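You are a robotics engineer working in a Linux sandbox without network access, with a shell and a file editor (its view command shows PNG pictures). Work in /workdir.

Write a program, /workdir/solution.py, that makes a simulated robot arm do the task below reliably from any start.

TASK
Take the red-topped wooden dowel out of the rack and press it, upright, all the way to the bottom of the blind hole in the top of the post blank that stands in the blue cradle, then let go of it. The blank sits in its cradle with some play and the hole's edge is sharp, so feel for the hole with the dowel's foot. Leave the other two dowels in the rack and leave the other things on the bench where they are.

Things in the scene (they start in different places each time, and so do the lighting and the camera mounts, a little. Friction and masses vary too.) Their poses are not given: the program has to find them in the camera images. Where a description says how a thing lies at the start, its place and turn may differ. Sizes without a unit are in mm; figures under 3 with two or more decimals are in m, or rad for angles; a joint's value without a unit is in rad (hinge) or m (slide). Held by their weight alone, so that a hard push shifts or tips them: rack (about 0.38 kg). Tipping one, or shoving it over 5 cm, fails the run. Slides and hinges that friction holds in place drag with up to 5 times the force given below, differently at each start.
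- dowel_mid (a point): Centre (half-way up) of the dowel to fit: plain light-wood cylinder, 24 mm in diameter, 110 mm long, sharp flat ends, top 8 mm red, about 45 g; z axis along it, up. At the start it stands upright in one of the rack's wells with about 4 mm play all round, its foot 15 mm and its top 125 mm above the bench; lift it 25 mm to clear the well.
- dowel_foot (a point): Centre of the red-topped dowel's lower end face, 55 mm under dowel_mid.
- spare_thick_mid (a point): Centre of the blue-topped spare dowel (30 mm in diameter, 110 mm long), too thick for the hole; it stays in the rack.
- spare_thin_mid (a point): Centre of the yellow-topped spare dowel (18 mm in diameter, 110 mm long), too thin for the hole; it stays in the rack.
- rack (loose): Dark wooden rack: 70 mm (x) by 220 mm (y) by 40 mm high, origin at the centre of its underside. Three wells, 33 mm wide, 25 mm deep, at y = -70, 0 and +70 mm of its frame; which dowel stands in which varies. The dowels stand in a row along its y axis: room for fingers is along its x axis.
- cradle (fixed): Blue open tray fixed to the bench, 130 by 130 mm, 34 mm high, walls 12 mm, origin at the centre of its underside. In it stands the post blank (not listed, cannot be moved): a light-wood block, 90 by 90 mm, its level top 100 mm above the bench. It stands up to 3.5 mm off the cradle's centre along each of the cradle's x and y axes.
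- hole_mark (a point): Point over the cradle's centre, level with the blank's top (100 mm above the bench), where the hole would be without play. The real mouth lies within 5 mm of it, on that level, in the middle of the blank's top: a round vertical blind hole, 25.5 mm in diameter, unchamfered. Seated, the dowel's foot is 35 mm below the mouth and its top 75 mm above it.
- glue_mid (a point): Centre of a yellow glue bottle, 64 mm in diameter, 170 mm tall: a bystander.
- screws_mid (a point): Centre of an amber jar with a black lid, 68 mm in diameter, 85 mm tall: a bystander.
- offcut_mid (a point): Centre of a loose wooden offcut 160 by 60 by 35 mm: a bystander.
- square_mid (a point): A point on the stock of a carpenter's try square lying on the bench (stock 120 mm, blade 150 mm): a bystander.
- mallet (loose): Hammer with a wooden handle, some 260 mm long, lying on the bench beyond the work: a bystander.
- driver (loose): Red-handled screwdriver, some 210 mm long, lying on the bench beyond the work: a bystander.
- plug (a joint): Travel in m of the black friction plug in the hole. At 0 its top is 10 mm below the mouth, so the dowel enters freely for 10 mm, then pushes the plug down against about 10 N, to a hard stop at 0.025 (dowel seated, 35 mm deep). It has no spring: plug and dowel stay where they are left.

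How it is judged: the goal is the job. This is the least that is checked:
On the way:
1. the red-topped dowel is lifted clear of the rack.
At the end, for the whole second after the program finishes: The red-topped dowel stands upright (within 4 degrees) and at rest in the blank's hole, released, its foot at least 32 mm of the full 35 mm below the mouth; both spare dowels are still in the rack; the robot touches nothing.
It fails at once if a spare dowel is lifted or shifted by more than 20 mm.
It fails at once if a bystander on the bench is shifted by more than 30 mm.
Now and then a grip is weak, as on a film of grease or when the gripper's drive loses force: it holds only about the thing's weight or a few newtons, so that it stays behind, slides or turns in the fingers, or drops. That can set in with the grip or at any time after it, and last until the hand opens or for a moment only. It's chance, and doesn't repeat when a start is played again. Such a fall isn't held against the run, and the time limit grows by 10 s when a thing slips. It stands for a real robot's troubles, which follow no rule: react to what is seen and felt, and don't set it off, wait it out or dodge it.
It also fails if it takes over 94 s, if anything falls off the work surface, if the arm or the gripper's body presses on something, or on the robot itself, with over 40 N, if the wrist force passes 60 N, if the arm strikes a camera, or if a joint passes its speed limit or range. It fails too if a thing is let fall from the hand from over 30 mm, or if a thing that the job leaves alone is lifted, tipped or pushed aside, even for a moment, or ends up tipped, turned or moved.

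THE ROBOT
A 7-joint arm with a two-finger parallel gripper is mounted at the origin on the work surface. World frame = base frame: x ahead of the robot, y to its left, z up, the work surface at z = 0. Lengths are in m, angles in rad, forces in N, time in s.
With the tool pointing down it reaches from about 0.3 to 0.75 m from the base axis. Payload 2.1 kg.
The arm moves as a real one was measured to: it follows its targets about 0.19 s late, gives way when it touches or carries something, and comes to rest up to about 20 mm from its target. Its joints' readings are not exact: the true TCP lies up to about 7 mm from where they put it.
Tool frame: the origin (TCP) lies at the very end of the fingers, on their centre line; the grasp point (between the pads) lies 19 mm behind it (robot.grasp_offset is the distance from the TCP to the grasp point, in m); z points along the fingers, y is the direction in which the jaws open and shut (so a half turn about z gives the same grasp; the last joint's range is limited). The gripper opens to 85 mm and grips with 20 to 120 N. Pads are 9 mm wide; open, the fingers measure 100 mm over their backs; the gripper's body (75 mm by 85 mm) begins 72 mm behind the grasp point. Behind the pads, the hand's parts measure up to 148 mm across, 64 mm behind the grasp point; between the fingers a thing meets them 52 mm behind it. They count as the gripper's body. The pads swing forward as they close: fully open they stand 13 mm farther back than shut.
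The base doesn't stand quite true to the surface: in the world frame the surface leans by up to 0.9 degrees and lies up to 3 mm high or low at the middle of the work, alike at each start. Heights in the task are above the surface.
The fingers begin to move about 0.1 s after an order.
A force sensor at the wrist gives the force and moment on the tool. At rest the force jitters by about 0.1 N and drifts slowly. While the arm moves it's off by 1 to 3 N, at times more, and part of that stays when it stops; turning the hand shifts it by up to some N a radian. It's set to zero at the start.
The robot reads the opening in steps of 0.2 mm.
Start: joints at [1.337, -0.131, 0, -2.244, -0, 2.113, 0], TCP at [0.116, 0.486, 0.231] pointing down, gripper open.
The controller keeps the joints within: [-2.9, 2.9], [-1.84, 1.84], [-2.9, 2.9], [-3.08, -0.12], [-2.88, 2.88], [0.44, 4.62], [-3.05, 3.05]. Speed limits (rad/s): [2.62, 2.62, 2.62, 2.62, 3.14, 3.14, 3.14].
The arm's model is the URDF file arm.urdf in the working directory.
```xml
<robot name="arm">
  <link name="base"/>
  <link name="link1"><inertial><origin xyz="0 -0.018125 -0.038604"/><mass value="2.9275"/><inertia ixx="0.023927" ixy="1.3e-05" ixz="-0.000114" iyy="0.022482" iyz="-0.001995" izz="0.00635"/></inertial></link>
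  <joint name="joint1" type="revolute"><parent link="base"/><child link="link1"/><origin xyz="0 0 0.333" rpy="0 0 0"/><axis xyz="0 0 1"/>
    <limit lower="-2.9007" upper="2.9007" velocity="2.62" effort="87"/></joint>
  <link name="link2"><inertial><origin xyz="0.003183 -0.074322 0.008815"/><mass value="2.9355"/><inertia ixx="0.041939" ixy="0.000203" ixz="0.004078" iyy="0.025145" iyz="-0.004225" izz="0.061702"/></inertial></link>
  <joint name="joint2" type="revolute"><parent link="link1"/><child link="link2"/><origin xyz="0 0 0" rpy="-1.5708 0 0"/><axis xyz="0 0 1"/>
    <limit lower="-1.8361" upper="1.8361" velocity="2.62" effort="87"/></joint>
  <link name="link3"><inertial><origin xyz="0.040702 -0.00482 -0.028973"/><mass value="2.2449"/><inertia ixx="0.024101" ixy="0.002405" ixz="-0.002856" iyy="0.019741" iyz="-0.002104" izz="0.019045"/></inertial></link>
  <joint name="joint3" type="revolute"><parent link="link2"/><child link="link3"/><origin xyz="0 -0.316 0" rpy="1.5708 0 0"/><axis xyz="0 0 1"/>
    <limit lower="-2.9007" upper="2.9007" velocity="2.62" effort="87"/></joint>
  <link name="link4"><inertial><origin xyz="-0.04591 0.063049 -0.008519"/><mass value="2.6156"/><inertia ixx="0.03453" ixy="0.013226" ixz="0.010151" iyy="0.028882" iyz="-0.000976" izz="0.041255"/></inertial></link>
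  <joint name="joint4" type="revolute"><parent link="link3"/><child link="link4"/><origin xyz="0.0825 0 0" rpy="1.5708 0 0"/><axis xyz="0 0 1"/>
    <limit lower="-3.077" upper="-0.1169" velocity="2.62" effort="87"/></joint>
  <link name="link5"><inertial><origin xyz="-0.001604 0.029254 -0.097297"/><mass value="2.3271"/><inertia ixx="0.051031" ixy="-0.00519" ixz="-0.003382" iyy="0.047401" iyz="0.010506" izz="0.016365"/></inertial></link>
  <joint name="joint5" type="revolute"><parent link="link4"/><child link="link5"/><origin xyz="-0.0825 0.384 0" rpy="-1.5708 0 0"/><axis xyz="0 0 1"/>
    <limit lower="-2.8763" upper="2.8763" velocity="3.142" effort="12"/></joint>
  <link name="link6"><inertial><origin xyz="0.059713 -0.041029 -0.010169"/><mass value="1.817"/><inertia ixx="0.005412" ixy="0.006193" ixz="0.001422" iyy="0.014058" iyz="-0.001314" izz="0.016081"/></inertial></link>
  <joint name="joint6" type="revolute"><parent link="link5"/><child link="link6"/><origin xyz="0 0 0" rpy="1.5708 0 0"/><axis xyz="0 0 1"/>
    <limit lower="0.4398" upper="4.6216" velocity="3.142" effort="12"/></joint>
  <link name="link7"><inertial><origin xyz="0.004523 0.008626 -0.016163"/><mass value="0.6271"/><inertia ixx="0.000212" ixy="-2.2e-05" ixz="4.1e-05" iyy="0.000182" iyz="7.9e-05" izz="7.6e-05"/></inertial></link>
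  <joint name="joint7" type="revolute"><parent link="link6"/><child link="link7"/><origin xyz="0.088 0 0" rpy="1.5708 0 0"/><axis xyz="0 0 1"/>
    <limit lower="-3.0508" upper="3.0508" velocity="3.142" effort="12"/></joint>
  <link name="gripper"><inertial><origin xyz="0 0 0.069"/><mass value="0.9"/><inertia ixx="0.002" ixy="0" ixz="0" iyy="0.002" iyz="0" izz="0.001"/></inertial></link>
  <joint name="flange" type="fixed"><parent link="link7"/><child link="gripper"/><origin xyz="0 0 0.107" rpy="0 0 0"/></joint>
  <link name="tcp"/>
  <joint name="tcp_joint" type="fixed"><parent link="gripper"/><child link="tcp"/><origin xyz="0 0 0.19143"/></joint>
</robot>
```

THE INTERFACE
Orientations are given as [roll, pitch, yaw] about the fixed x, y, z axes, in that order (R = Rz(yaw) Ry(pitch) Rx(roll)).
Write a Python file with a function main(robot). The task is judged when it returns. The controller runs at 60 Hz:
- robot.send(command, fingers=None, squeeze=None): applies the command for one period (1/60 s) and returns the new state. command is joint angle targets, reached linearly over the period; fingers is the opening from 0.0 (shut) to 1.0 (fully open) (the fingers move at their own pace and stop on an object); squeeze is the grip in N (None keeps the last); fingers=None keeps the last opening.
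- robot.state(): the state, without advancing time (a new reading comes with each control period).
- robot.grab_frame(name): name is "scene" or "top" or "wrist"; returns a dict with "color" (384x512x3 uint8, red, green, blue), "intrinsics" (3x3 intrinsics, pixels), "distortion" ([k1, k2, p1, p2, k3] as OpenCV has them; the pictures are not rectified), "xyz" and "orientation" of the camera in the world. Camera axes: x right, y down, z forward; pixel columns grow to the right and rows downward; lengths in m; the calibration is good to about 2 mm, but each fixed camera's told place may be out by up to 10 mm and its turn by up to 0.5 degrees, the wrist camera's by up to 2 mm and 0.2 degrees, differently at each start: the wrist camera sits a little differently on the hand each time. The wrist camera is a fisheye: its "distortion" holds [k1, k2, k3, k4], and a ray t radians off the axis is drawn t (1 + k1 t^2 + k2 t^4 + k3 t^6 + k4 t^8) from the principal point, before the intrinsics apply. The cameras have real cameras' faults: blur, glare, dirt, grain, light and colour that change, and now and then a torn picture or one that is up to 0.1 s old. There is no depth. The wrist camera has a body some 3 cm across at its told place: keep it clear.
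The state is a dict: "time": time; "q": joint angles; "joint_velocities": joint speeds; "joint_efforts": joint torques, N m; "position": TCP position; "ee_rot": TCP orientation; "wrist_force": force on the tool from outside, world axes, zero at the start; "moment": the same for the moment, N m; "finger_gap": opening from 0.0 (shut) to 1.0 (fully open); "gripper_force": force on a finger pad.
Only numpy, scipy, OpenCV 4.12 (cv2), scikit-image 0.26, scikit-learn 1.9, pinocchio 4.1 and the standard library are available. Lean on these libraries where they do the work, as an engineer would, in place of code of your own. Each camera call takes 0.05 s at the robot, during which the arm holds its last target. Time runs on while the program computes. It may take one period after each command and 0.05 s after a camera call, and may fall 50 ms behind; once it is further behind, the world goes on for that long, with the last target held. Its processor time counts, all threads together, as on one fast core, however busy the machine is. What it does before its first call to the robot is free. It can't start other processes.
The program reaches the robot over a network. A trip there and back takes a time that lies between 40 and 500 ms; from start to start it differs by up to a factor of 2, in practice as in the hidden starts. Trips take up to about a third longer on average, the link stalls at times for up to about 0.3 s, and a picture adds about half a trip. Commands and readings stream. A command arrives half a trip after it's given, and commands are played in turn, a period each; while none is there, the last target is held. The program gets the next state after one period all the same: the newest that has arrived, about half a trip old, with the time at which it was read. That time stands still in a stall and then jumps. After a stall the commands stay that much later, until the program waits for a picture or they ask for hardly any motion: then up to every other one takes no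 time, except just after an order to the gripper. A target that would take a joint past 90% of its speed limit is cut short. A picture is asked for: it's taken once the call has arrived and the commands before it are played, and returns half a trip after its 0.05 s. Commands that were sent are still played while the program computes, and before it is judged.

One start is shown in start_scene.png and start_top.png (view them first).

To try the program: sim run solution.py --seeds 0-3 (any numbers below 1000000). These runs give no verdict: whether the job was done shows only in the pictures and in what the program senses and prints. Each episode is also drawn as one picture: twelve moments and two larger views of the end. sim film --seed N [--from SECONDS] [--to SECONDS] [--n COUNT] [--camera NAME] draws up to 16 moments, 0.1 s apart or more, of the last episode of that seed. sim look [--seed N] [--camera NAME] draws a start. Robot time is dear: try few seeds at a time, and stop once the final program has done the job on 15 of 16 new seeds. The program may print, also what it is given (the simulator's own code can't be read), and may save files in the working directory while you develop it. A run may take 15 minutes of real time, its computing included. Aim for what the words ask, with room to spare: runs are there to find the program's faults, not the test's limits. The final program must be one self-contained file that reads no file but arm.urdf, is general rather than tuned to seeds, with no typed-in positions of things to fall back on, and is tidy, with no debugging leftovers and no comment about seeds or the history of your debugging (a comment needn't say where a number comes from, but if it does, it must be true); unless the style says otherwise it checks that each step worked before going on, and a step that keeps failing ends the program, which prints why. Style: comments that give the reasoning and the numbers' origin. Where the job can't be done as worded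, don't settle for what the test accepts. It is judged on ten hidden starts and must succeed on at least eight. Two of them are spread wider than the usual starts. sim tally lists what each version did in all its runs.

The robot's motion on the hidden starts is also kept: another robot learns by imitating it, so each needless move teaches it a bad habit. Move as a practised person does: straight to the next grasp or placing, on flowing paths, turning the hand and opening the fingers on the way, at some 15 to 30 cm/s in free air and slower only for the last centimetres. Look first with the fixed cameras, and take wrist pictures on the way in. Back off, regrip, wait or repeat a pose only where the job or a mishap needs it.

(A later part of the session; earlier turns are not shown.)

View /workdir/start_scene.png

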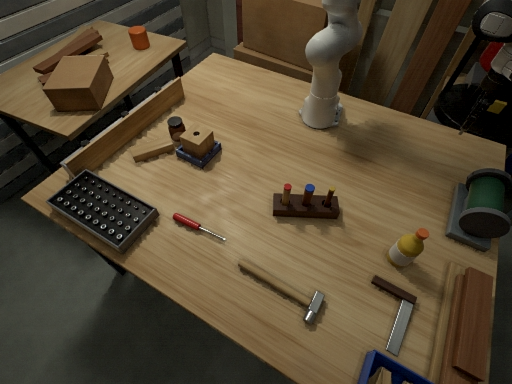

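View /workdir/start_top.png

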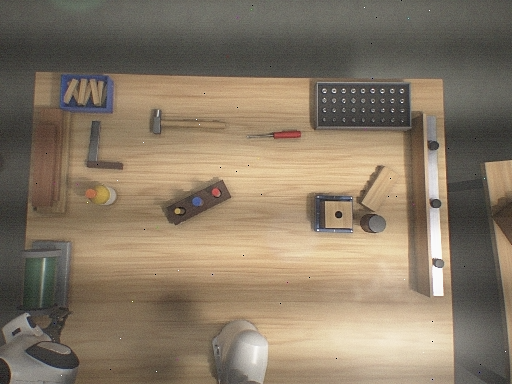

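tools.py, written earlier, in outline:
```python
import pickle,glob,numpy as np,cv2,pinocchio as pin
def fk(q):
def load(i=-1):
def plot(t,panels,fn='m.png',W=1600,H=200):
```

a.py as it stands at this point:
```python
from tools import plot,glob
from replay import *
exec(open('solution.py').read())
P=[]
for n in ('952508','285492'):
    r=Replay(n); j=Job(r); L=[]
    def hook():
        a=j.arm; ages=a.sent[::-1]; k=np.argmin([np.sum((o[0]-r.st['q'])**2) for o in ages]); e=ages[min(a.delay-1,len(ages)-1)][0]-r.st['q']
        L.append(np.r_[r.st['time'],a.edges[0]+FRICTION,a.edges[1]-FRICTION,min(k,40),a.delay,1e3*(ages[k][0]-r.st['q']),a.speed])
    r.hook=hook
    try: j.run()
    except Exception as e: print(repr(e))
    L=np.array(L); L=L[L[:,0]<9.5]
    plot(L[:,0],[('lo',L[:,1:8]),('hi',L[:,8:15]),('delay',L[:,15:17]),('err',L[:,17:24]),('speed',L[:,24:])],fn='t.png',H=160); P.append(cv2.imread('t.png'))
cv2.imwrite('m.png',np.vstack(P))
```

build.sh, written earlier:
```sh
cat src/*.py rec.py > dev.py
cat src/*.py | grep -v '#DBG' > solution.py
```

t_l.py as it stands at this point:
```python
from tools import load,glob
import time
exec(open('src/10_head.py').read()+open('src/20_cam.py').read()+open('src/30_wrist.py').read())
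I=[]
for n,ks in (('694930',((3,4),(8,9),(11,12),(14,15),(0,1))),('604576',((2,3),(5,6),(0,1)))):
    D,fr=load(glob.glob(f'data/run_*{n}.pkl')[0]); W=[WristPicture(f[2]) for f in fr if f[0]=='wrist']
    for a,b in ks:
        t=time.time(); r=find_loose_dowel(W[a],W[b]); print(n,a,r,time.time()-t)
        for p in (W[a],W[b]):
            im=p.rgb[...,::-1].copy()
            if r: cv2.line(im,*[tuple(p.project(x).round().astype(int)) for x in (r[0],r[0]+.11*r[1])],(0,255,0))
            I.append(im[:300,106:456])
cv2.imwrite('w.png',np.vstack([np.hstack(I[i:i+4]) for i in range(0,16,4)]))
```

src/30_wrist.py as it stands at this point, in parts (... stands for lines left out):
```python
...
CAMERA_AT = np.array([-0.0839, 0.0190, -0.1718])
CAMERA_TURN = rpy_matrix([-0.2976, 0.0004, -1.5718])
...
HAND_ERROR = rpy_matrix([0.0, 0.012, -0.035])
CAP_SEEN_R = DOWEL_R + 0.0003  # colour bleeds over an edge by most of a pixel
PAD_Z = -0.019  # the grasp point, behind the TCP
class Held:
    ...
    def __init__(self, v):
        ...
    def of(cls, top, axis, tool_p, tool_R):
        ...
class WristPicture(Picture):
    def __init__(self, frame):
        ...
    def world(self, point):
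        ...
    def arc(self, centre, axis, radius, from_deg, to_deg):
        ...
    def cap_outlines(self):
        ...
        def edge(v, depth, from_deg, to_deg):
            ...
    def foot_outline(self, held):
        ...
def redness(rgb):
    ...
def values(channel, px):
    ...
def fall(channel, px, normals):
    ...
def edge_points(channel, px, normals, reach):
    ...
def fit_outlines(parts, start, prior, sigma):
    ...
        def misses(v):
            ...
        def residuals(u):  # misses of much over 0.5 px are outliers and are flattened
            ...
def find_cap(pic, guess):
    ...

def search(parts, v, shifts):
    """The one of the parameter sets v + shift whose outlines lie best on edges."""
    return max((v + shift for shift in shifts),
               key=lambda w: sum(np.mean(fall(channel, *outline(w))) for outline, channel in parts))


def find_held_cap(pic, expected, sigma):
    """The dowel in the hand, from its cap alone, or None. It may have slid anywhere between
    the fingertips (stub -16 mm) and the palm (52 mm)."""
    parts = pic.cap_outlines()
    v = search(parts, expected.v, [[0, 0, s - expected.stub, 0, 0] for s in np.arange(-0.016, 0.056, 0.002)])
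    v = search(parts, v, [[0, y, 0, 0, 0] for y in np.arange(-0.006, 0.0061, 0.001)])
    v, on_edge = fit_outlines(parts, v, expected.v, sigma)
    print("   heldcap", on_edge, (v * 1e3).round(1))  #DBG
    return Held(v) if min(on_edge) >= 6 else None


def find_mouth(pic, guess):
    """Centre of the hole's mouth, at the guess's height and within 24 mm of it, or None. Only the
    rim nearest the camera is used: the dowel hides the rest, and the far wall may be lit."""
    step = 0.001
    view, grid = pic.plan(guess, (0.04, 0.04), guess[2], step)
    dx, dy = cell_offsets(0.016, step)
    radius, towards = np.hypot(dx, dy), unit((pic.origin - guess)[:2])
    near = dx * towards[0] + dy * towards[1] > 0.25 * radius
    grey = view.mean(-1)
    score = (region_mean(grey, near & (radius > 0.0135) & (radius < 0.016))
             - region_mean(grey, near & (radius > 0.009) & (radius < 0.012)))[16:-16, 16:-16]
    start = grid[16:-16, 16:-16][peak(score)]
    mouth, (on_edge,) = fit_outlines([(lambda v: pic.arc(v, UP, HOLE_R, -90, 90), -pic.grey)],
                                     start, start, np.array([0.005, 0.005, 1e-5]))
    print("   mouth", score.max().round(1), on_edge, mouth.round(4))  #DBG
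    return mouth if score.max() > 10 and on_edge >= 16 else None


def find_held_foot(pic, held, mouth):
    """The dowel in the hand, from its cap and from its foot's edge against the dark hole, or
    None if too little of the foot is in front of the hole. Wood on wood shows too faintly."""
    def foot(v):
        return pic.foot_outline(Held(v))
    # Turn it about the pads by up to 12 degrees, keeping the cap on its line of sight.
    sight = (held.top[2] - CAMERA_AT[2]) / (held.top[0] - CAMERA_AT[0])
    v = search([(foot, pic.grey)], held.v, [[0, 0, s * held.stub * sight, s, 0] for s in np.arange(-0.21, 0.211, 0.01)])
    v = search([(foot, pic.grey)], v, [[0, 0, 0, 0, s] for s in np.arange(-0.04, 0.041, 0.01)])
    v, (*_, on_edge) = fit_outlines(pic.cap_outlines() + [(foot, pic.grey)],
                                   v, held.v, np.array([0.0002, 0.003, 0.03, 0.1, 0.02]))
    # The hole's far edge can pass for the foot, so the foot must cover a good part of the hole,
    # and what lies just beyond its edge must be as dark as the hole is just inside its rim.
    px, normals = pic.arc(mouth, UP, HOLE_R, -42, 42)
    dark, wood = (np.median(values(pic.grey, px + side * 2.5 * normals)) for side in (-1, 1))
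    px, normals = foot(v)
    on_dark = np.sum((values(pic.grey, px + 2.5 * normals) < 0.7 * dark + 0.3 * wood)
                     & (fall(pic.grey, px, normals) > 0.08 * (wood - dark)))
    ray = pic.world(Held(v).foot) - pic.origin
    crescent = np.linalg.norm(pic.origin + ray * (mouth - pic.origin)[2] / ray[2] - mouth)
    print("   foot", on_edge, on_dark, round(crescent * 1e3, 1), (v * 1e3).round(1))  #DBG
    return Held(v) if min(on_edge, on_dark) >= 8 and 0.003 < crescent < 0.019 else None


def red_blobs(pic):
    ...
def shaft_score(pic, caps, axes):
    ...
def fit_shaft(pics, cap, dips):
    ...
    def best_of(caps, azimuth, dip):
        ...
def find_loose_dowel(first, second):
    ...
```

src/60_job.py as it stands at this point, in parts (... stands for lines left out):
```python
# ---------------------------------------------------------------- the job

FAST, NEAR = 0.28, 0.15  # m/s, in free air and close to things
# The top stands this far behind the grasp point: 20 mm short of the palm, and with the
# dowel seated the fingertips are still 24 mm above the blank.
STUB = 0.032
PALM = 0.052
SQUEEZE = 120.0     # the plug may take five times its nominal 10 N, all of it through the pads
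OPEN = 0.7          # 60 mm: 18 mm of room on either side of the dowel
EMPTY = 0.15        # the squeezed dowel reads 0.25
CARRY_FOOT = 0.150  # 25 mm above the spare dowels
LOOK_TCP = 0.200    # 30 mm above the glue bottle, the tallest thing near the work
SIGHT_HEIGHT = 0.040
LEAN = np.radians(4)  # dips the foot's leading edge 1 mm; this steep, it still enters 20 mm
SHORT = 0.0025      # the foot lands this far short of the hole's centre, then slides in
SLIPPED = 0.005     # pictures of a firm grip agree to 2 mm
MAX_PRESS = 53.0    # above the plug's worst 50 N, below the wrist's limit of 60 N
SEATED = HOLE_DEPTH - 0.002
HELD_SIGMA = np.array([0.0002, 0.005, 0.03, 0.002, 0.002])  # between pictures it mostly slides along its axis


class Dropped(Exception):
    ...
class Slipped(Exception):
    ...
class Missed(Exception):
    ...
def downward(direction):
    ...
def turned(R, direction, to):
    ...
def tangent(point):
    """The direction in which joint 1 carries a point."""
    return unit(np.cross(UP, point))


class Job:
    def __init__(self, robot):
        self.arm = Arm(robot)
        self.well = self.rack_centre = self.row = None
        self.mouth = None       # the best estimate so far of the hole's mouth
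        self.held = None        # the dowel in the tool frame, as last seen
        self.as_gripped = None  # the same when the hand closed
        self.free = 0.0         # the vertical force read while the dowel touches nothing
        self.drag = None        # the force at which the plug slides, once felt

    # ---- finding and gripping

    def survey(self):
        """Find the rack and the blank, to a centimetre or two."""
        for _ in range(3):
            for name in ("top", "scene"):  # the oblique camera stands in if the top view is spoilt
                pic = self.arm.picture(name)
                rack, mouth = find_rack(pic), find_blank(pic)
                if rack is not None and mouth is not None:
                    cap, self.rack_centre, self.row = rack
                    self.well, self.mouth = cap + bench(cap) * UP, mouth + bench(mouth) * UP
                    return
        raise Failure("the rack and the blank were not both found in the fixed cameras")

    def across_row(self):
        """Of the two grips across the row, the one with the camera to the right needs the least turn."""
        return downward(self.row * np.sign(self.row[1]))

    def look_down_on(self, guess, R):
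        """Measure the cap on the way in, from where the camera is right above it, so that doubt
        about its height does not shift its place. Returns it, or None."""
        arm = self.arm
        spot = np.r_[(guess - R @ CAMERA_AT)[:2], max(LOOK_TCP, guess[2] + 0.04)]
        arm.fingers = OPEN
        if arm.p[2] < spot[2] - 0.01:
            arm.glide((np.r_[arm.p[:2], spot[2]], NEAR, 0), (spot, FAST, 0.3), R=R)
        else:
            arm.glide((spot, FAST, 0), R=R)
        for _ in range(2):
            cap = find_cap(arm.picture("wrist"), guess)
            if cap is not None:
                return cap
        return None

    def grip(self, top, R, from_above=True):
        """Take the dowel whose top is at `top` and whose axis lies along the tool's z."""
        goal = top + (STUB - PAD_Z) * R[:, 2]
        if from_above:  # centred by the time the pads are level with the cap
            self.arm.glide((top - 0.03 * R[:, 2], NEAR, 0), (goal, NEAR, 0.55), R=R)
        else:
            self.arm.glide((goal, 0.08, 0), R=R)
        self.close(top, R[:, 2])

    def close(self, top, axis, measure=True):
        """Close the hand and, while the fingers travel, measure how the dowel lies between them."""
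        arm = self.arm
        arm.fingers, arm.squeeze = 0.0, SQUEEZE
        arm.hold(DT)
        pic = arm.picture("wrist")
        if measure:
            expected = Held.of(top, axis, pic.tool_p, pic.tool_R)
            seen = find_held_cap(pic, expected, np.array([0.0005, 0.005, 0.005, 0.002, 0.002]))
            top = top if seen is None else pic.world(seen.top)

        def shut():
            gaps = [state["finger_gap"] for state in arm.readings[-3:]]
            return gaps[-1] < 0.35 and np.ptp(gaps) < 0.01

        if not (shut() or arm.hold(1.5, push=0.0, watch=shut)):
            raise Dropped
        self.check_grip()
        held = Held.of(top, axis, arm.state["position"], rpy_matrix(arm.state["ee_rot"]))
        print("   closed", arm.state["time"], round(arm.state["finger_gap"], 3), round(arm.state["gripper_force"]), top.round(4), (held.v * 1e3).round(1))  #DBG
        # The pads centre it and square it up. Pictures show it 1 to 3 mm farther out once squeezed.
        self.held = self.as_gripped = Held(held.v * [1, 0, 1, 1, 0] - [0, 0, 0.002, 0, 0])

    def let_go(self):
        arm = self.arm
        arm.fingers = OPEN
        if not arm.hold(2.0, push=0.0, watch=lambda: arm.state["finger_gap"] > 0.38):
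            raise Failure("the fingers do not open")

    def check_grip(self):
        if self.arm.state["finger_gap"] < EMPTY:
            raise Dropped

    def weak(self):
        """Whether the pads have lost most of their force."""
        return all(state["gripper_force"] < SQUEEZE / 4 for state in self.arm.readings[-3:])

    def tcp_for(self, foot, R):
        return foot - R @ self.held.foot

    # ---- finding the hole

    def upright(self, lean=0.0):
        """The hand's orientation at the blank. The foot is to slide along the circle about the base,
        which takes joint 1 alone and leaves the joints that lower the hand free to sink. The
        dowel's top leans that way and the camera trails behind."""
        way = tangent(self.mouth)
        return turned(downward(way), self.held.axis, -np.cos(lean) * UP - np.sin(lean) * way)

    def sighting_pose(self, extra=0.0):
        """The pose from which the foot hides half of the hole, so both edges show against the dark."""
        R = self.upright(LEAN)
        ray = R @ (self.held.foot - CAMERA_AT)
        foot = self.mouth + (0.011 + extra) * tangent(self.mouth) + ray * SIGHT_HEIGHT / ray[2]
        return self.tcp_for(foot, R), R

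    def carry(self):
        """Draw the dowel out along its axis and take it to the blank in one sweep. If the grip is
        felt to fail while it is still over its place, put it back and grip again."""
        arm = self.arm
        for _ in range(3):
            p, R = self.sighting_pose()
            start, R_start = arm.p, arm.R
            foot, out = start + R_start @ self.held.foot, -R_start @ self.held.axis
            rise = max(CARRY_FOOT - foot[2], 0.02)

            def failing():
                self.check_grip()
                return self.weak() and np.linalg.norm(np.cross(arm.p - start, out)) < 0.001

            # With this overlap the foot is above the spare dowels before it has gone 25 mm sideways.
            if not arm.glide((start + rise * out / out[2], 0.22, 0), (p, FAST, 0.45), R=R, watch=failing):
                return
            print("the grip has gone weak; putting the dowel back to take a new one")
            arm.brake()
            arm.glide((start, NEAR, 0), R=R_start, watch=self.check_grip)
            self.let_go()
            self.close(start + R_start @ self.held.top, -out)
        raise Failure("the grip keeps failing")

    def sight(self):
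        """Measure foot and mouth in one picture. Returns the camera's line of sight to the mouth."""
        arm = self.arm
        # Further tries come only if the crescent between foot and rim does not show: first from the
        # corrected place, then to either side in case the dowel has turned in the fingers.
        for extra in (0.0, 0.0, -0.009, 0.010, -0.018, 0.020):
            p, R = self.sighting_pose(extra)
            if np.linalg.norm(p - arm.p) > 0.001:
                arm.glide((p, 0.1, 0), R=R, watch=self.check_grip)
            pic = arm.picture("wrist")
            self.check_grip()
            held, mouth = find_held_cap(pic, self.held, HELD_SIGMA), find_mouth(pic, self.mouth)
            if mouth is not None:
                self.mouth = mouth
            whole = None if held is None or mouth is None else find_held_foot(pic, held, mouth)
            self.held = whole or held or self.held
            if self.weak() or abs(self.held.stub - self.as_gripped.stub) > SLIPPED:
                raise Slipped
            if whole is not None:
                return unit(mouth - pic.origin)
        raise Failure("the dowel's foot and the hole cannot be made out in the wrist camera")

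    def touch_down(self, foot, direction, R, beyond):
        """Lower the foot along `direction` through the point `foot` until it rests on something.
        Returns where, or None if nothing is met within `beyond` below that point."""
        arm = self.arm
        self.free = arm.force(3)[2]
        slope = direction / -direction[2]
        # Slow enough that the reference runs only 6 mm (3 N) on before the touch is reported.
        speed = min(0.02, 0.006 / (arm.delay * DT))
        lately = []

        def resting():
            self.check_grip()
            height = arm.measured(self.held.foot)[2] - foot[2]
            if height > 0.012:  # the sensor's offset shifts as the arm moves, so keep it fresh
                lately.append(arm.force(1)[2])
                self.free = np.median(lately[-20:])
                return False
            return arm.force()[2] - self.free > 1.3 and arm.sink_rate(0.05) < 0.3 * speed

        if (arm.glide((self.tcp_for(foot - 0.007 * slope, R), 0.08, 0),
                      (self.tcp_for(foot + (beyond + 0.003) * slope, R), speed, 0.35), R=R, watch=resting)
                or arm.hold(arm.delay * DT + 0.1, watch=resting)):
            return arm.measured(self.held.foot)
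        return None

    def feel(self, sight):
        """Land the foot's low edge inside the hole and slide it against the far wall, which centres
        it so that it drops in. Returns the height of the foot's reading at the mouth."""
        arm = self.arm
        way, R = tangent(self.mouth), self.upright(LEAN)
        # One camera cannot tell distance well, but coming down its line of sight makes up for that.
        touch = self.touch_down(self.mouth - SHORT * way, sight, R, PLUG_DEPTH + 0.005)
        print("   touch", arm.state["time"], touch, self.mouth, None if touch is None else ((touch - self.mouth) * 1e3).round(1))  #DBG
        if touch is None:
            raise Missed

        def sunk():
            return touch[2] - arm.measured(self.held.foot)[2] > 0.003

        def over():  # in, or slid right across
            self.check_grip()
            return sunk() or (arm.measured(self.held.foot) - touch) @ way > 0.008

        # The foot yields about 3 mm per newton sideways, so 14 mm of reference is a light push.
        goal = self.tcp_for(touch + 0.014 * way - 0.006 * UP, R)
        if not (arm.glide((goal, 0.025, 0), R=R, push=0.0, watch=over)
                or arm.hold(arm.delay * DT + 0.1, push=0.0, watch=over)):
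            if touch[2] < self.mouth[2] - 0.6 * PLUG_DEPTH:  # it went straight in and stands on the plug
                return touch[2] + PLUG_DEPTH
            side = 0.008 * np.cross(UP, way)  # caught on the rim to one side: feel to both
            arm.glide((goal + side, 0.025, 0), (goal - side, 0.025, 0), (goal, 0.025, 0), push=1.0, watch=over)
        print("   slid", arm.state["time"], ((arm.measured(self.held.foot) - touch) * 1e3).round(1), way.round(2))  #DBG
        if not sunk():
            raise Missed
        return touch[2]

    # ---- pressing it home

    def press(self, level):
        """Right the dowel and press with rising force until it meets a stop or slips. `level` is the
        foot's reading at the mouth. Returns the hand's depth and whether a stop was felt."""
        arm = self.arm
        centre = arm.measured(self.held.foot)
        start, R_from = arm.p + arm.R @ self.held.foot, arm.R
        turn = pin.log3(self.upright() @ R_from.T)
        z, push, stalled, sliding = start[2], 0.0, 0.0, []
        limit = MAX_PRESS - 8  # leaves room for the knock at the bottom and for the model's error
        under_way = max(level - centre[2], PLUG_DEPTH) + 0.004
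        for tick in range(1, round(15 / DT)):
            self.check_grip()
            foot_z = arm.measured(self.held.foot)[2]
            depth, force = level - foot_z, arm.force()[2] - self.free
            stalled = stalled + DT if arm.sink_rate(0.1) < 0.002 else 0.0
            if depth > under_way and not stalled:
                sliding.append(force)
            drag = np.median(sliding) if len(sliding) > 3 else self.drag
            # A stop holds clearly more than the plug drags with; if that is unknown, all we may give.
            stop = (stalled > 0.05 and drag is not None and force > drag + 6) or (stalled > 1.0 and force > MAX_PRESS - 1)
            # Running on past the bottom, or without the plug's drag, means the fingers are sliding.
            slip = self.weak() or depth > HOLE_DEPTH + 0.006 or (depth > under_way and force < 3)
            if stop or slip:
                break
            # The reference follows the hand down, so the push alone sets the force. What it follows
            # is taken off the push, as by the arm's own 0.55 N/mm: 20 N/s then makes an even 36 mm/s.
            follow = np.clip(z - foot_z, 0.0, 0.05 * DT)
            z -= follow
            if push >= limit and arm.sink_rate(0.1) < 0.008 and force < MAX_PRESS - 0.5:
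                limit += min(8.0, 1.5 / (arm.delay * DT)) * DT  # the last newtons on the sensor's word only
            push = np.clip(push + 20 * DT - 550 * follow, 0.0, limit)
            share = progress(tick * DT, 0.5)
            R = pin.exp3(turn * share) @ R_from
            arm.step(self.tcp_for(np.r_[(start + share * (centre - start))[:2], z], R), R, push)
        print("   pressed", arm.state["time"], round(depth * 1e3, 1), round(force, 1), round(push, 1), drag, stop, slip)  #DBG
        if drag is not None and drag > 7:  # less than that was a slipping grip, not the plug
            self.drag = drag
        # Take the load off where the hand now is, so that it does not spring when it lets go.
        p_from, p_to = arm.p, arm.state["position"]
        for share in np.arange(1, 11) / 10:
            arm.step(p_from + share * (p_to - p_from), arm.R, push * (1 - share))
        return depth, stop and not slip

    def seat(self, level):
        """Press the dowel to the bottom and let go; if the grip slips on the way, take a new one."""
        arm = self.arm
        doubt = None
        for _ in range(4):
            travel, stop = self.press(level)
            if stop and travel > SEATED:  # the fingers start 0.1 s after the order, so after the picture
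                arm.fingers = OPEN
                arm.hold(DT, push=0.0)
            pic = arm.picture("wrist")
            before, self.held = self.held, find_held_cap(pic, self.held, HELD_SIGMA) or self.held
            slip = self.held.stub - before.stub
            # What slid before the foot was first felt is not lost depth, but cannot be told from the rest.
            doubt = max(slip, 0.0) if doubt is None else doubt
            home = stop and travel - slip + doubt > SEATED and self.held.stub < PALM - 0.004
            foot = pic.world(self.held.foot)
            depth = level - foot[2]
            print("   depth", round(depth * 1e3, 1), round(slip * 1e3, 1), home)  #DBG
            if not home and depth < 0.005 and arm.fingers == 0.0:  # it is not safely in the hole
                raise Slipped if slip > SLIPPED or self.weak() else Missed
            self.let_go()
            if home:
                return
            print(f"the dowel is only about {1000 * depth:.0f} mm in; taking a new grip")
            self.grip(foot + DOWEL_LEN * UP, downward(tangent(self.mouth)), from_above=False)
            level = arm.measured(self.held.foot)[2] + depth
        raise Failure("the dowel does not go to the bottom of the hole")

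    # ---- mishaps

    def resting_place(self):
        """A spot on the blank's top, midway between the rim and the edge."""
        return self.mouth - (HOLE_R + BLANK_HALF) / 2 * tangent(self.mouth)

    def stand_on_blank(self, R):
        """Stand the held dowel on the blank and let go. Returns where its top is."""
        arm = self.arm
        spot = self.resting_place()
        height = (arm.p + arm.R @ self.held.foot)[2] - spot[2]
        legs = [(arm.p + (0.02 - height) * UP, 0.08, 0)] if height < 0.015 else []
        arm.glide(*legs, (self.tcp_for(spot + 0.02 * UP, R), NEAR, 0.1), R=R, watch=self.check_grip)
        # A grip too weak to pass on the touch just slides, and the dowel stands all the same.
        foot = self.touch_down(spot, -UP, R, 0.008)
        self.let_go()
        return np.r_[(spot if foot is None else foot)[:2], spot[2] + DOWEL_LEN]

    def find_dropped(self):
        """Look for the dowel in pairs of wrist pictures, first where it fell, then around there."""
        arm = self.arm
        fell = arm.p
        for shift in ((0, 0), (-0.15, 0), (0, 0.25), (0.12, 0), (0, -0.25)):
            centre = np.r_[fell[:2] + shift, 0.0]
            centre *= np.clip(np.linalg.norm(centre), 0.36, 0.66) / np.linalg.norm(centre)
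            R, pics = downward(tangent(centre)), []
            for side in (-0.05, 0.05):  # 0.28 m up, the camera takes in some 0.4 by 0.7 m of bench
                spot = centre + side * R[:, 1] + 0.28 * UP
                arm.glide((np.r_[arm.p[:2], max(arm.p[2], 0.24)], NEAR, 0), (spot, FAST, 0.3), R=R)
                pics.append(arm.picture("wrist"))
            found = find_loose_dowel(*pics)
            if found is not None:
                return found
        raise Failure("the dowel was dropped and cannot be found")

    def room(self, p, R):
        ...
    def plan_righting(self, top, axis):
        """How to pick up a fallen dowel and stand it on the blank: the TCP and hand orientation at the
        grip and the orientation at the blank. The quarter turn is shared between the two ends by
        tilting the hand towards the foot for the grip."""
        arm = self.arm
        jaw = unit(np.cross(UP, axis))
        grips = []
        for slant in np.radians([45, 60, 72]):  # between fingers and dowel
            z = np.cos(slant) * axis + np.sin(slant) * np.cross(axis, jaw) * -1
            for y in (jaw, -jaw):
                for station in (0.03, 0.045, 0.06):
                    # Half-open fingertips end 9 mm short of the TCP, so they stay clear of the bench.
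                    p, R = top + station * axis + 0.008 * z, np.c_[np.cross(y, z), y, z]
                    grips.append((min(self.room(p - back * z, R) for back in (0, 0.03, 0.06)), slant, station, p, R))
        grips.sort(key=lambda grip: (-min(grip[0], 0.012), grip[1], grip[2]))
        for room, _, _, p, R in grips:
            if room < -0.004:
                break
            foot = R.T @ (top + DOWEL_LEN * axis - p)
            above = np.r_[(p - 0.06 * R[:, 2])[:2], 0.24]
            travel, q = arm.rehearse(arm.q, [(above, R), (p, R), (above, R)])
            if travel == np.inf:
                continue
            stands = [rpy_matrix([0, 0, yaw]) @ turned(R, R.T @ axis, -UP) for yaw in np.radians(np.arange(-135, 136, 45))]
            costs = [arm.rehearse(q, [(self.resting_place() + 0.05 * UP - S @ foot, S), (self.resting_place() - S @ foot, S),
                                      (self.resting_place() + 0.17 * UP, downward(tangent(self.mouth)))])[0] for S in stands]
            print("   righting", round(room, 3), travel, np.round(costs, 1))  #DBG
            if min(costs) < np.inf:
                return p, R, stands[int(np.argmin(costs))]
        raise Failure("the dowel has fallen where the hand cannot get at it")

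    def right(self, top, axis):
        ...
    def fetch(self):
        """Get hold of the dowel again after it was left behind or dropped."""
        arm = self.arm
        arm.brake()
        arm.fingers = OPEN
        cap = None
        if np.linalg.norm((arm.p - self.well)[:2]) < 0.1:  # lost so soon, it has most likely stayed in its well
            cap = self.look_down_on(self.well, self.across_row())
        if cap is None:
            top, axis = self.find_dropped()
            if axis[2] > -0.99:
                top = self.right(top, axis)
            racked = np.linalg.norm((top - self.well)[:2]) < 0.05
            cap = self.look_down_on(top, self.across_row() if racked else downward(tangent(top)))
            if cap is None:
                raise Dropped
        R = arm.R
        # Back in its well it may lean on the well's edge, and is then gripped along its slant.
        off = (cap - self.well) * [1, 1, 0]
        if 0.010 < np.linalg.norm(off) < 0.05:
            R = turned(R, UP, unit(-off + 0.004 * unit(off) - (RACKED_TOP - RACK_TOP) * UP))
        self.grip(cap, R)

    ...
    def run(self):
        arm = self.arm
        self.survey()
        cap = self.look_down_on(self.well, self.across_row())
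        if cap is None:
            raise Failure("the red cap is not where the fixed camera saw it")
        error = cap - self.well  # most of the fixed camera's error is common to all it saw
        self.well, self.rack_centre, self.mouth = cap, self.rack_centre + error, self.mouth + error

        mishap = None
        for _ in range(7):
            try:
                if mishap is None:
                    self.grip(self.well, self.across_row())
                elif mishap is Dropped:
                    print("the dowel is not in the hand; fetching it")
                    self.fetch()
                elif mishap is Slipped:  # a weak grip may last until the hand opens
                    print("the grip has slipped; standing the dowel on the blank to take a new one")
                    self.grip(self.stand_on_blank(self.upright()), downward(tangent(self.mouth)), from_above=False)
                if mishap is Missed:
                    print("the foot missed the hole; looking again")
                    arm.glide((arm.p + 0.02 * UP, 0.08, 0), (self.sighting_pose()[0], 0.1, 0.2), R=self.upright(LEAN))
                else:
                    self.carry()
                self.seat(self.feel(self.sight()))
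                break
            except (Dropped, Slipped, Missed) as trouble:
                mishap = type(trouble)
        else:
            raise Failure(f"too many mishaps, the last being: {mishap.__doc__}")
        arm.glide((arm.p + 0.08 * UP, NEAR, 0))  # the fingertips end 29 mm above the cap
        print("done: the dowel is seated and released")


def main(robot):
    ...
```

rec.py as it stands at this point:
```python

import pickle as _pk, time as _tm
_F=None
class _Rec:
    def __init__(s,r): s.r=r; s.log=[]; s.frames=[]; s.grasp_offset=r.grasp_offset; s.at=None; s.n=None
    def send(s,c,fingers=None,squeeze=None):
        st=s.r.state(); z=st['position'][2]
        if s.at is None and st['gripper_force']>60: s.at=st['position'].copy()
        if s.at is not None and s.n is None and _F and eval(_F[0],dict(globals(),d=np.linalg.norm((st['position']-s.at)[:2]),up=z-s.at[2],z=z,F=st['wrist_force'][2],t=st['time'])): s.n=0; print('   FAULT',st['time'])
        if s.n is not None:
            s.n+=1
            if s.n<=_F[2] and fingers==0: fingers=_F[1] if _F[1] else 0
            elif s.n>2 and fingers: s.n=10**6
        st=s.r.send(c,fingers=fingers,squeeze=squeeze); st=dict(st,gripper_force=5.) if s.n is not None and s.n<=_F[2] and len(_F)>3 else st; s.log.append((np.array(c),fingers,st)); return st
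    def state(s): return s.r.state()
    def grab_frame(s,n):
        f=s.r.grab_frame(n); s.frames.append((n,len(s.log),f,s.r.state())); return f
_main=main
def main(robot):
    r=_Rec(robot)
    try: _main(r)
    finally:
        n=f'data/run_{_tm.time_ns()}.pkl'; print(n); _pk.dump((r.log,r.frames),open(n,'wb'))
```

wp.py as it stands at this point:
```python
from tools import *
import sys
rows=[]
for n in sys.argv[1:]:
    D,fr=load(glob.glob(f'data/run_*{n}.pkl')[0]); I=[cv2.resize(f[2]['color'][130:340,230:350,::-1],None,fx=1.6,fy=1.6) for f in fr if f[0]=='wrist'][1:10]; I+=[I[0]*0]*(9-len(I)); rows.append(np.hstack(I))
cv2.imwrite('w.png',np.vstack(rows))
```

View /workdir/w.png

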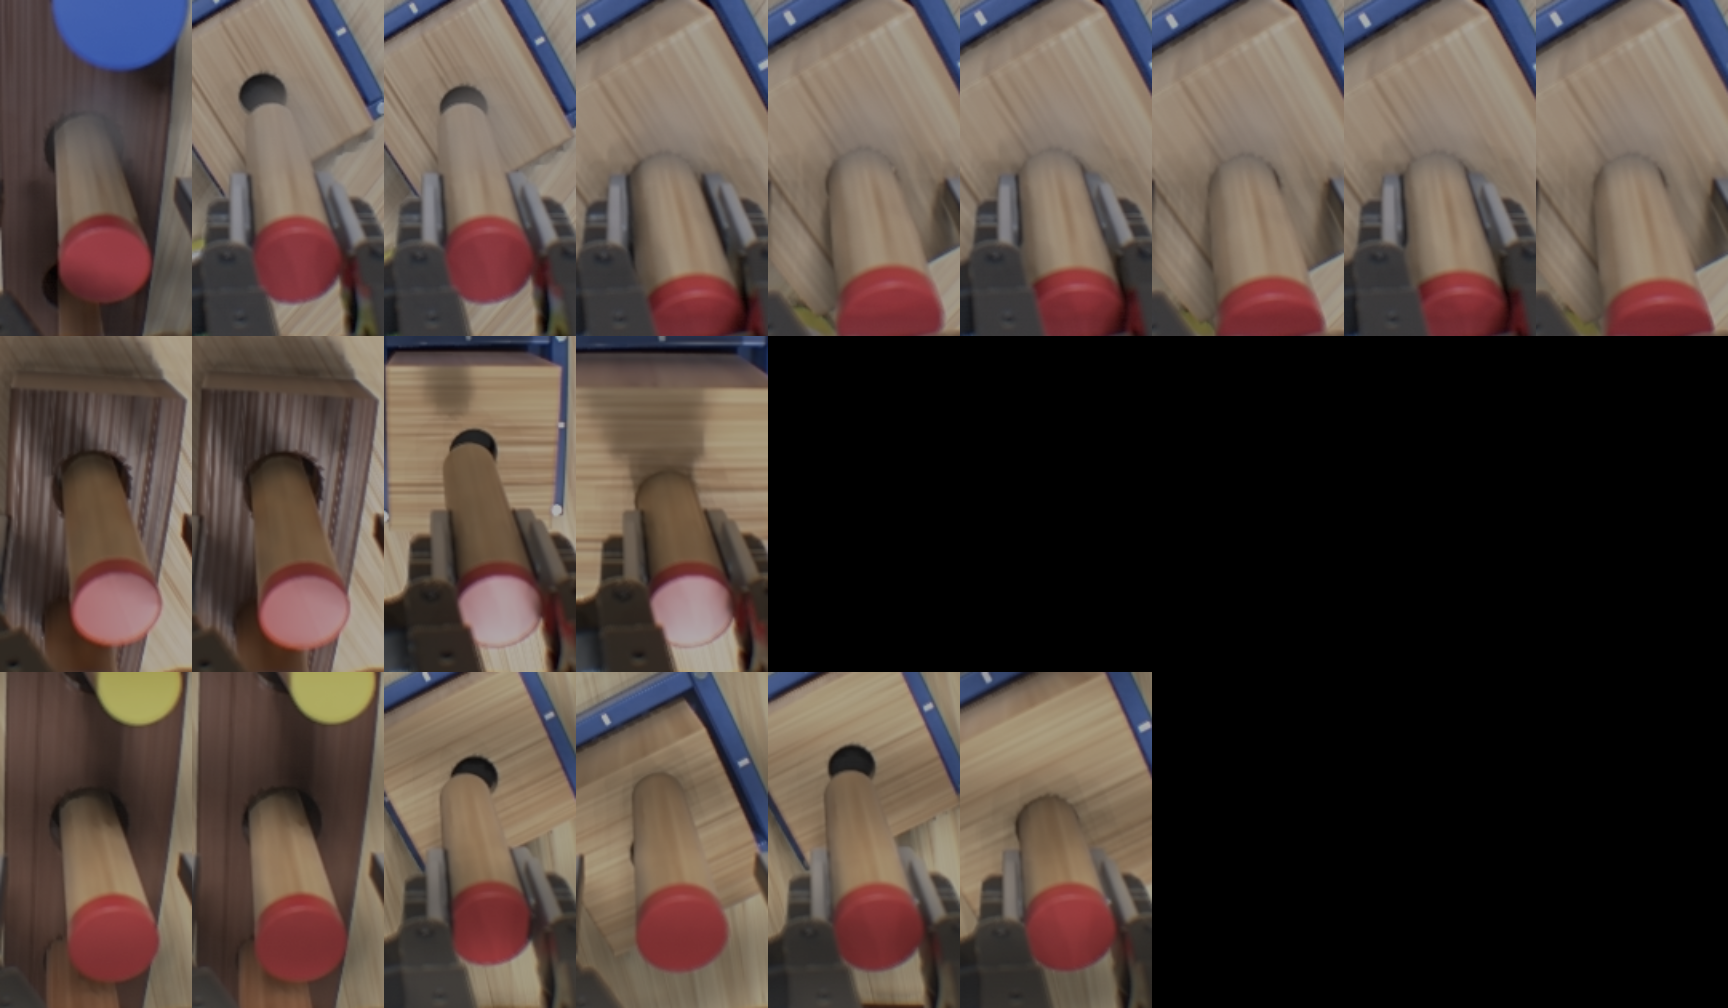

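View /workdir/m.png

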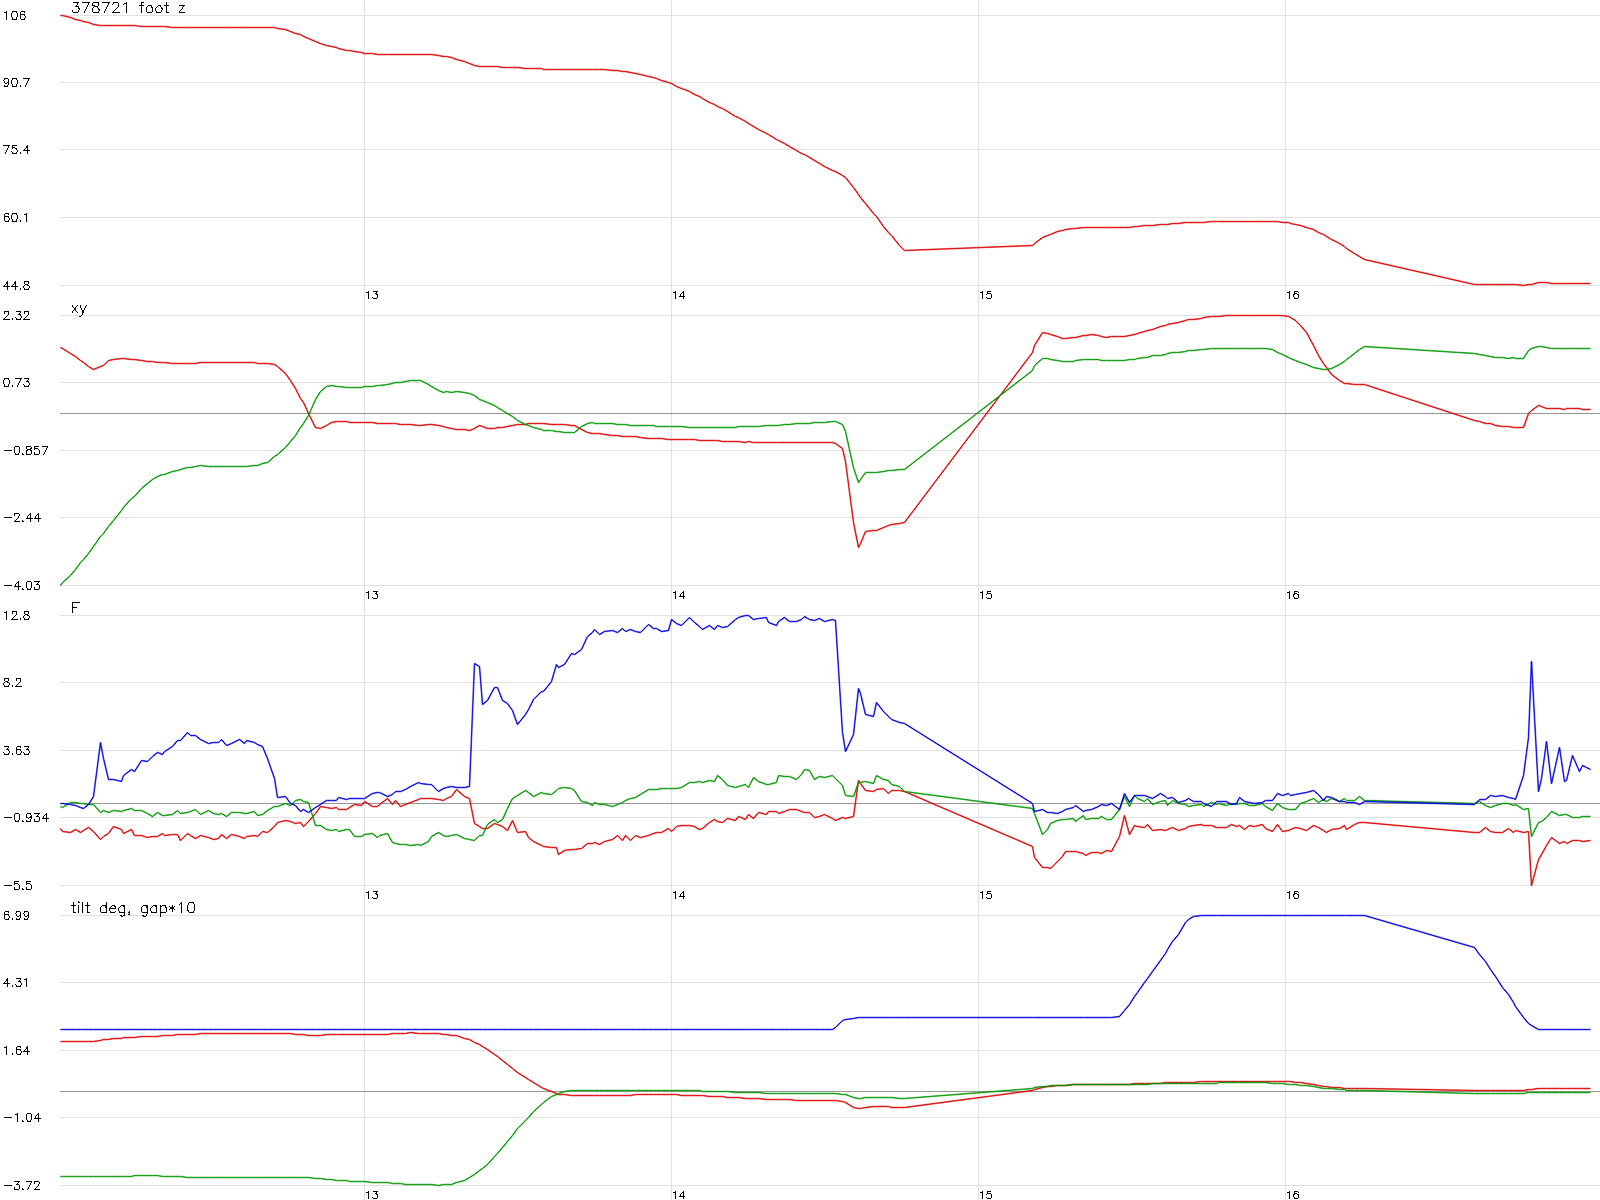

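```bash
cd /workdir; python3 - <<'E'
def rep(s,a,b):
    assert a in s,a
    return s.replace(a,b)
s=open('src/30_wrist.py').read()
a=s.index('def find_held_cap'); b=s.index('def find_mouth')
s=s[:a]+'''def find_held_cap(pic, expected, sigma):
    """The dowel in the hand, from its cap alone, or None. It may have slid anywhere from the
    fingertips to the palm; close to the palm, the hand hides the cap's far edge."""
    far, near = pic.cap_outlines()
    for parts, stubs in (([far, near], np.arange(-0.016, 0.052, 0.002)), ([near], np.arange(0.048, 0.064, 0.001))):
        v = search(parts, expected.v, [[0, 0, stub - expected.stub, 0, 0] for stub in stubs])
        v = search(parts, v, [[0, y, 0, 0, 0] for y in np.arange(-0.006, 0.0061, 0.001)])
        v, on_edge = fit_outlines(parts, v, expected.v, sigma)
        print("   heldcap", on_edge, (v * 1e3).round(1))  #DBG
        if min(on_edge) >= 5 and sum(on_edge) >= 13:  # of about 20 points on each edge
            return Held(v)
    return None


'''+s[b:]
s=rep(s,"must be as dark as the hole is just inside its rim.","must be clearly darker than the blank, if perhaps hazy.")
s=rep(s,"< 0.7 * dark + 0.3 * wood)","< 0.25 * dark + 0.75 * wood)")
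s=rep(s,"min(on_edge, on_dark) >= 8 and","min(on_edge, on_dark) >= 9 and")
open('src/30_wrist.py','w').write(s)

s=open('src/60_job.py').read()
s=rep(s,"SHORT = 0.0025      #","SHORT = 0.003       #")
s=rep(s,"@ way > 0.008","@ way > 0.010")
s=rep(s,"0.6 * PLUG_DEPTH","PLUG_DEPTH / 2")
s=rep(s,"PALM = 0.052\n","PALM = 0.052        # where the top meets the hand\n")
a=s.index('    def sight('); b=s.index('    def touch_down')
s=s[:a]+'''    def sight(self, insist):
        """Measure foot and mouth in one picture, and return the camera's line of sight to the mouth.
        Should the foot not show twice running, its place follows from the cap well enough to feel
        with; unless, after a miss, we `insist` on seeing it, as it may have turned in the fingers."""
        arm, sight = self.arm, None
        for attempt, extra in enumerate((0.0, 0.0, 0.010, -0.009, 0.020, -0.018)):
            p, R = self.sighting_pose(extra)
            if np.linalg.norm(p - arm.p) > 0.001:
                arm.glide((p, 0.1, 0), R=R, watch=self.check_grip)
            pic = arm.picture("wrist")
            self.check_grip()
            held, mouth = find_held_cap(pic, self.held, HELD_SIGMA), find_mouth(pic, self.mouth)
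            whole = None if held is None or mouth is None else find_held_foot(pic, held, mouth)
            self.held = whole or held or self.held
            if mouth is not None:
                self.mouth, sight = mouth, unit(mouth - pic.origin)
            if self.weak() or abs(self.held.stub - self.as_gripped.stub) > SLIPPED:
                raise Slipped
            if whole is not None or (mouth is not None and attempt > 0 and not insist):
                break
        if sight is None:
            raise Failure("the hole cannot be made out in the wrist camera")
        return sight

'''+s[b:]
s=rep(s,'''        p_from, p_to = arm.p, arm.state["position"]
''','''        p_from = arm.p
''').replace("share * (p_to - p_from)",'share * (arm.state["position"] - p_from)')
a=s.index('    def seat('); b=s.index('    # ---- mishaps')
s=s[:a]+'''    def seat(self, level):
        """Press the dowel to the bottom and let go; if the grip slips on the way, take a new one.
        Returns whether it is known to be home."""
        arm = self.arm
        doubt = None
        for tries_left in (3, 2, 1, 0):
            travel, stop = self.press(level)
            if stop and travel > SEATED:  # the fingers start 0.1 s after the order, so after the picture
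                arm.fingers = OPEN
                arm.hold(DT, push=0.0)
            for _ in range(2):
                pic = arm.picture("wrist")
                seen = find_held_cap(pic, self.held, HELD_SIGMA)
                if seen is not None:
                    break
            else:  # a cap that does not show is most likely up against the palm
                seen = Held([*self.held.v[:2], PALM, *self.held.v[3:]])
            slip, self.held = seen.stub - self.held.stub, seen
            # What slid before the foot was first felt is not lost depth, but cannot be told from the rest.
            doubt = max(slip, 0.0) if doubt is None else doubt
            home = stop and travel - slip + doubt > SEATED and seen.stub < PALM - 0.004
            foot = pic.world(seen.foot)
            depth = min(level - foot[2], HOLE_DEPTH)
            print("   depth", round((level - foot[2]) * 1e3, 1), round(slip * 1e3, 1), home)  #DBG
            slipped = slip > SLIPPED or self.weak()
            # Let go only if it is surely in the hole; one that never moved may stand on the rim.
            if arm.fingers == 0.0 and (depth < 0.005 or (self.drag is None and not slipped)):
                raise Slipped if slipped else Missed
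            self.let_go()
            if home or not tries_left:
                return home
            print(f"not known to be home at about {1000 * depth:.0f} mm; taking a new grip")
            self.grip(np.r_[foot[:2], level - depth + DOWEL_LEN], downward(tangent(self.mouth)), from_above=False)
            level = arm.measured(self.held.foot)[2] + depth

'''+s[b:]
s=rep(s,"self.seat(self.feel(self.sight()))","home = self.seat(self.feel(self.sight(insist=mishap is Missed)))")
s=rep(s,'''        print("done: the dowel''','''        if not home:
            raise Failure("the dowel is in the hole but could not be confirmed at its bottom")
        print("done: the dowel''')
s=rep(s,"(self.sighting_pose()[0], 0.1, 0.2), R=self.upright(LEAN))","(self.sighting_pose()[0], 0.1, 0.2),\n                              R=self.upright(LEAN), watch=self.check_grip)")
s=rep(s,'''        if cap is None:
            raise Failure("the red cap is not where the fixed camera saw it")
''','''        if cap is None:  # the fixed camera was farther out than it should be
            cap = self.look_down_on(np.r_[self.search_bench()[0][:2], self.well[2]], self.across_row())
        if cap is None:
            raise Failure("the red cap cannot be made out in the wrist camera")
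''')
s=s.replace("find_dropped","search_bench").replace("first where it fell, then around there","first under the hand, then around there").replace('"the dowel was dropped and cannot be found"','"the red-topped dowel cannot be found"').replace("fell = arm.p","here = arm.p").replace("fell[:2]","here[:2]")
s=rep(s,"            z = np.cos(slant) * axis + np.sin(slant) * np.cross(axis, jaw) * -1","            z = np.cos(slant) * axis + np.sin(slant) * np.cross(jaw, axis)")
s=rep(s,"# Half-open fingertips end 9 mm short of the TCP, so they stay clear of the bench.","# The fingertips go 8 mm past the axis, which leaves them 3 mm or more above the bench.")
open('src/60_job.py','w').write(s)
s=open('rec.py').read()
s=rep(s,"gripper_force=5.)","gripper_force=_F[3])")
open('rec.py','w').write(s)
E
sh build.sh
cat > a.py <<'E'
from tools import load,glob,pickle
exec(open('dev.py').read().split('import pickle as _pk')[0])
for n,m in (('378721',[.5432,.3206,.1028]),('614880',[.5952,-.1566,.1017])):
    D,fr=load(glob.glob(f'data/run_*{n}.pkl')[0]); W=[WristPicture(f[2]) for f in fr if f[0]=='wrist']
    for p in W[2:9]:
        h=find_held_cap(p,Held([.001,0,.032,0,0]),HELD_SIGMA); mm=find_mouth(p,np.array(m))
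        if h and mm is not None: print('   ->',find_held_foot(p,h,mm) is not None)
        print()
for i in range(4):
    D,fr=load(i); t,s=(Picture(f[2],False) for f in fr[:2]); a,b=find_rack(t),find_rack(s); print(a[0],b and b[0],a[2],b and b[2],find_blank(t),find_blank(s))
class R:
    def state(s): return dict(q=np.array([1.337,-.131,0,-2.244,0,2.113,0]),time=0)
A=Arm(R())
for g in ([.38,-.3],[.35,-.35],[.72,.3],[.3,.45]):
  for y in (.7,2.4): print(g,y,A.rehearse(A.q,[(np.r_[g,.2],rpy_matrix([np.pi,0,y])),(np.r_[g,.07],rpy_matrix([np.pi,0,y]))]))
E
python3 a.py
```

```text
   heldcap [17, 19] [ 1.2  1.5 31.9 -0.8  0.1]
   mouth 90.2 31 [0.5432 0.3206 0.1028]
   foot 14 14 17.2 [ 1.2  1.5 31.9 -0.8  0.1]
   -> True

   heldcap [17, 19] [ 1.2  1.5 31.9 -0.6  0.1]
   mouth 64.2 30 [0.5432 0.3206 0.1028]
   foot 19 18 10.0 [ 1.2  1.5 31.9 -0.6  0.1]
   -> True

   heldcap [8, 0] [ 1.  -2.6 48.9 -0.  -0. ]
   heldcap [18] [ 1.   0.6 59.6 -0.   0. ]
   mouth 24.4 8 [0.5477 0.3438 0.1028]

   heldcap [8, 1] [ 1.1 -4.9 49.1 -0.5  0.2]
   heldcap [19] [ 1.  -0.5 56.1  0.   0. ]
   mouth 14.4 10 [0.5434 0.3208 0.1028]

   heldcap [8, 1] [ 1.  -4.7 49.1 -0.4  0.2]
   heldcap [17] [ 1.   1.4 57.  -0.  -0. ]
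   mouth 25.7 9 [0.547  0.3432 0.1028]

   heldcap [12, 0] [ 1.  -3.9 49.  -0.   0. ]
   heldcap [19] [ 1.   0.9 60.6 -0.   0. ]
   mouth 15.2 18 [0.5438 0.3202 0.1028]
   foot 2 0 36.2 [   1.    -1.8   42.2 -358.9   28.2]
   -> False

   heldcap [8, 0] [ 1.1 -4.9 49.  -0.5  0.3]
   heldcap [16] [ 1.   1.7 58.4 -0.  -0. ]
   mouth 26.5 9 [0.5476 0.3427 0.1028]

   heldcap [15, 16] [ 1.2  0.  35.2 -0.9  0.1]
   mouth 96.9 28 [ 0.5955 -0.1554  0.1017]
   foot 9 16 15.2 [ 1.5  0.1 35.1  7.2  2.3]
   -> True

   heldcap [15, 16] [ 1.2  0.1 35.3 -0.7  0. ]
   mouth 95.5 28 [ 0.5955 -0.1556  0.1017]
   foot 10 16 12.3 [ 1.4  0.1 35.3  7.6  2.3]
   -> True

   heldcap [15, 16] [ 1.2  0.  35.3 -0.9  0.1]
   mouth 67.2 27 [ 0.5953 -0.1558  0.1017]
   foot 18 13 3.9 [ 1.6 -0.  35.3 11.5 -3.2]
   -> True

   heldcap [16, 16] [ 1.1  0.  35.3 -0.7  0. ]
   mouth 97.5 29 [ 0.5955 -0.1555  0.1017]
   foot 7 11 22.7 [  1.    0.6  34.9 -14.6  22. ]
   -> False

   heldcap [16, 16] [ 1.2  0.  35.2 -0.9  0.1]
   mouth 34.6 17 [ 0.5938 -0.1582  0.1017]
   foot 8 0 16.1 [   0.8    0.1   29.8 -134.9   38.1]
   -> False

   heldcap [16, 15] [ 1.2  0.1 35.2 -1.   0.1]
   mouth 98.5 28 [ 0.5956 -0.1554  0.1017]
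   foot 6 7 24.8 [  0.7  -0.8  33.7 -50.5 -14.8]
   -> False

   heldcap [16, 16] [ 1.2  0.1 35.3 -0.8  0. ]
   mouth 96.0 28 [ 0.5955 -0.1556  0.1017]
   foot 12 16 12.7 [ 1.5  0.1 35.3  8.8  0.2]
   -> True

[ 0.532 -0.156  0.125] None [-0.0434 -0.9991  0.    ] None [0.631 0.102 0.1  ] [0.613 0.099 0.1  ]
[ 0.574 -0.192  0.125] [ 0.592 -0.201  0.125] [-0.5145  0.8575  0.    ] [-0.4985  0.8669  0.    ] [0.64  0.198 0.1  ] [0.655 0.183 0.1  ]
[ 0.637 -0.264  0.125] [ 0.631 -0.246  0.125] [-0.0416  0.9991  0.    ] [-0.0434  0.9991  0.    ] [0.544 0.234 0.1  ] [0.532 0.24  0.1  ]
[0.424 0.174 0.125] [0.427 0.183 0.125] [0.2326 0.9726 0.    ] [0.2375 0.9714 0.    ] [ 0.511 -0.237  0.1  ] [ 0.517 -0.225  0.1  ]
[0.38, -0.3] 0.7 (np.float64(2.7109031151591445), array([-0.6683,  0.0951,  0.    , -2.4498, -0.    ,  2.545 , -1.3683]))
[0.38, -0.3] 2.4 (inf, array([-0.6683, -0.1418,  0.    , -2.3412, -0.    ,  2.1994, -3.    ]))
[0.35, -0.35] 0.7 (np.float64(2.962337467545641), array([-0.7854,  0.1212,  0.    , -2.4131, -0.    ,  2.5343, -1.4854]))
[0.35, -0.35] 2.4 (inf, array([ 0.1659, -1.0526,  0.    , -2.9584, -0.    ,  1.9058, -1.7381]))
[0.72, 0.3] 0.7 (inf, array([ 0.3948,  0.9113,  0.    , -0.7772, -0.    ,  1.6885, -0.3052]))
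[0.72, 0.3] 2.4 (inf, array([ 0.3948,  0.9113,  0.    , -0.7772, -0.    ,  1.6885, -2.0052]))
[0.3, 0.45] 0.7 (np.float64(0.6667736742227487), array([ 0.9828,  0.231 ,  0.    , -2.2523, -0.    ,  2.4833,  0.2828]))
[0.3, 0.45] 2.4 (np.float64(1.7297688094687351), array([ 0.9828,  0.231 ,  0.    , -2.2523, -0.    ,  2.4833, -1.4172]))
```

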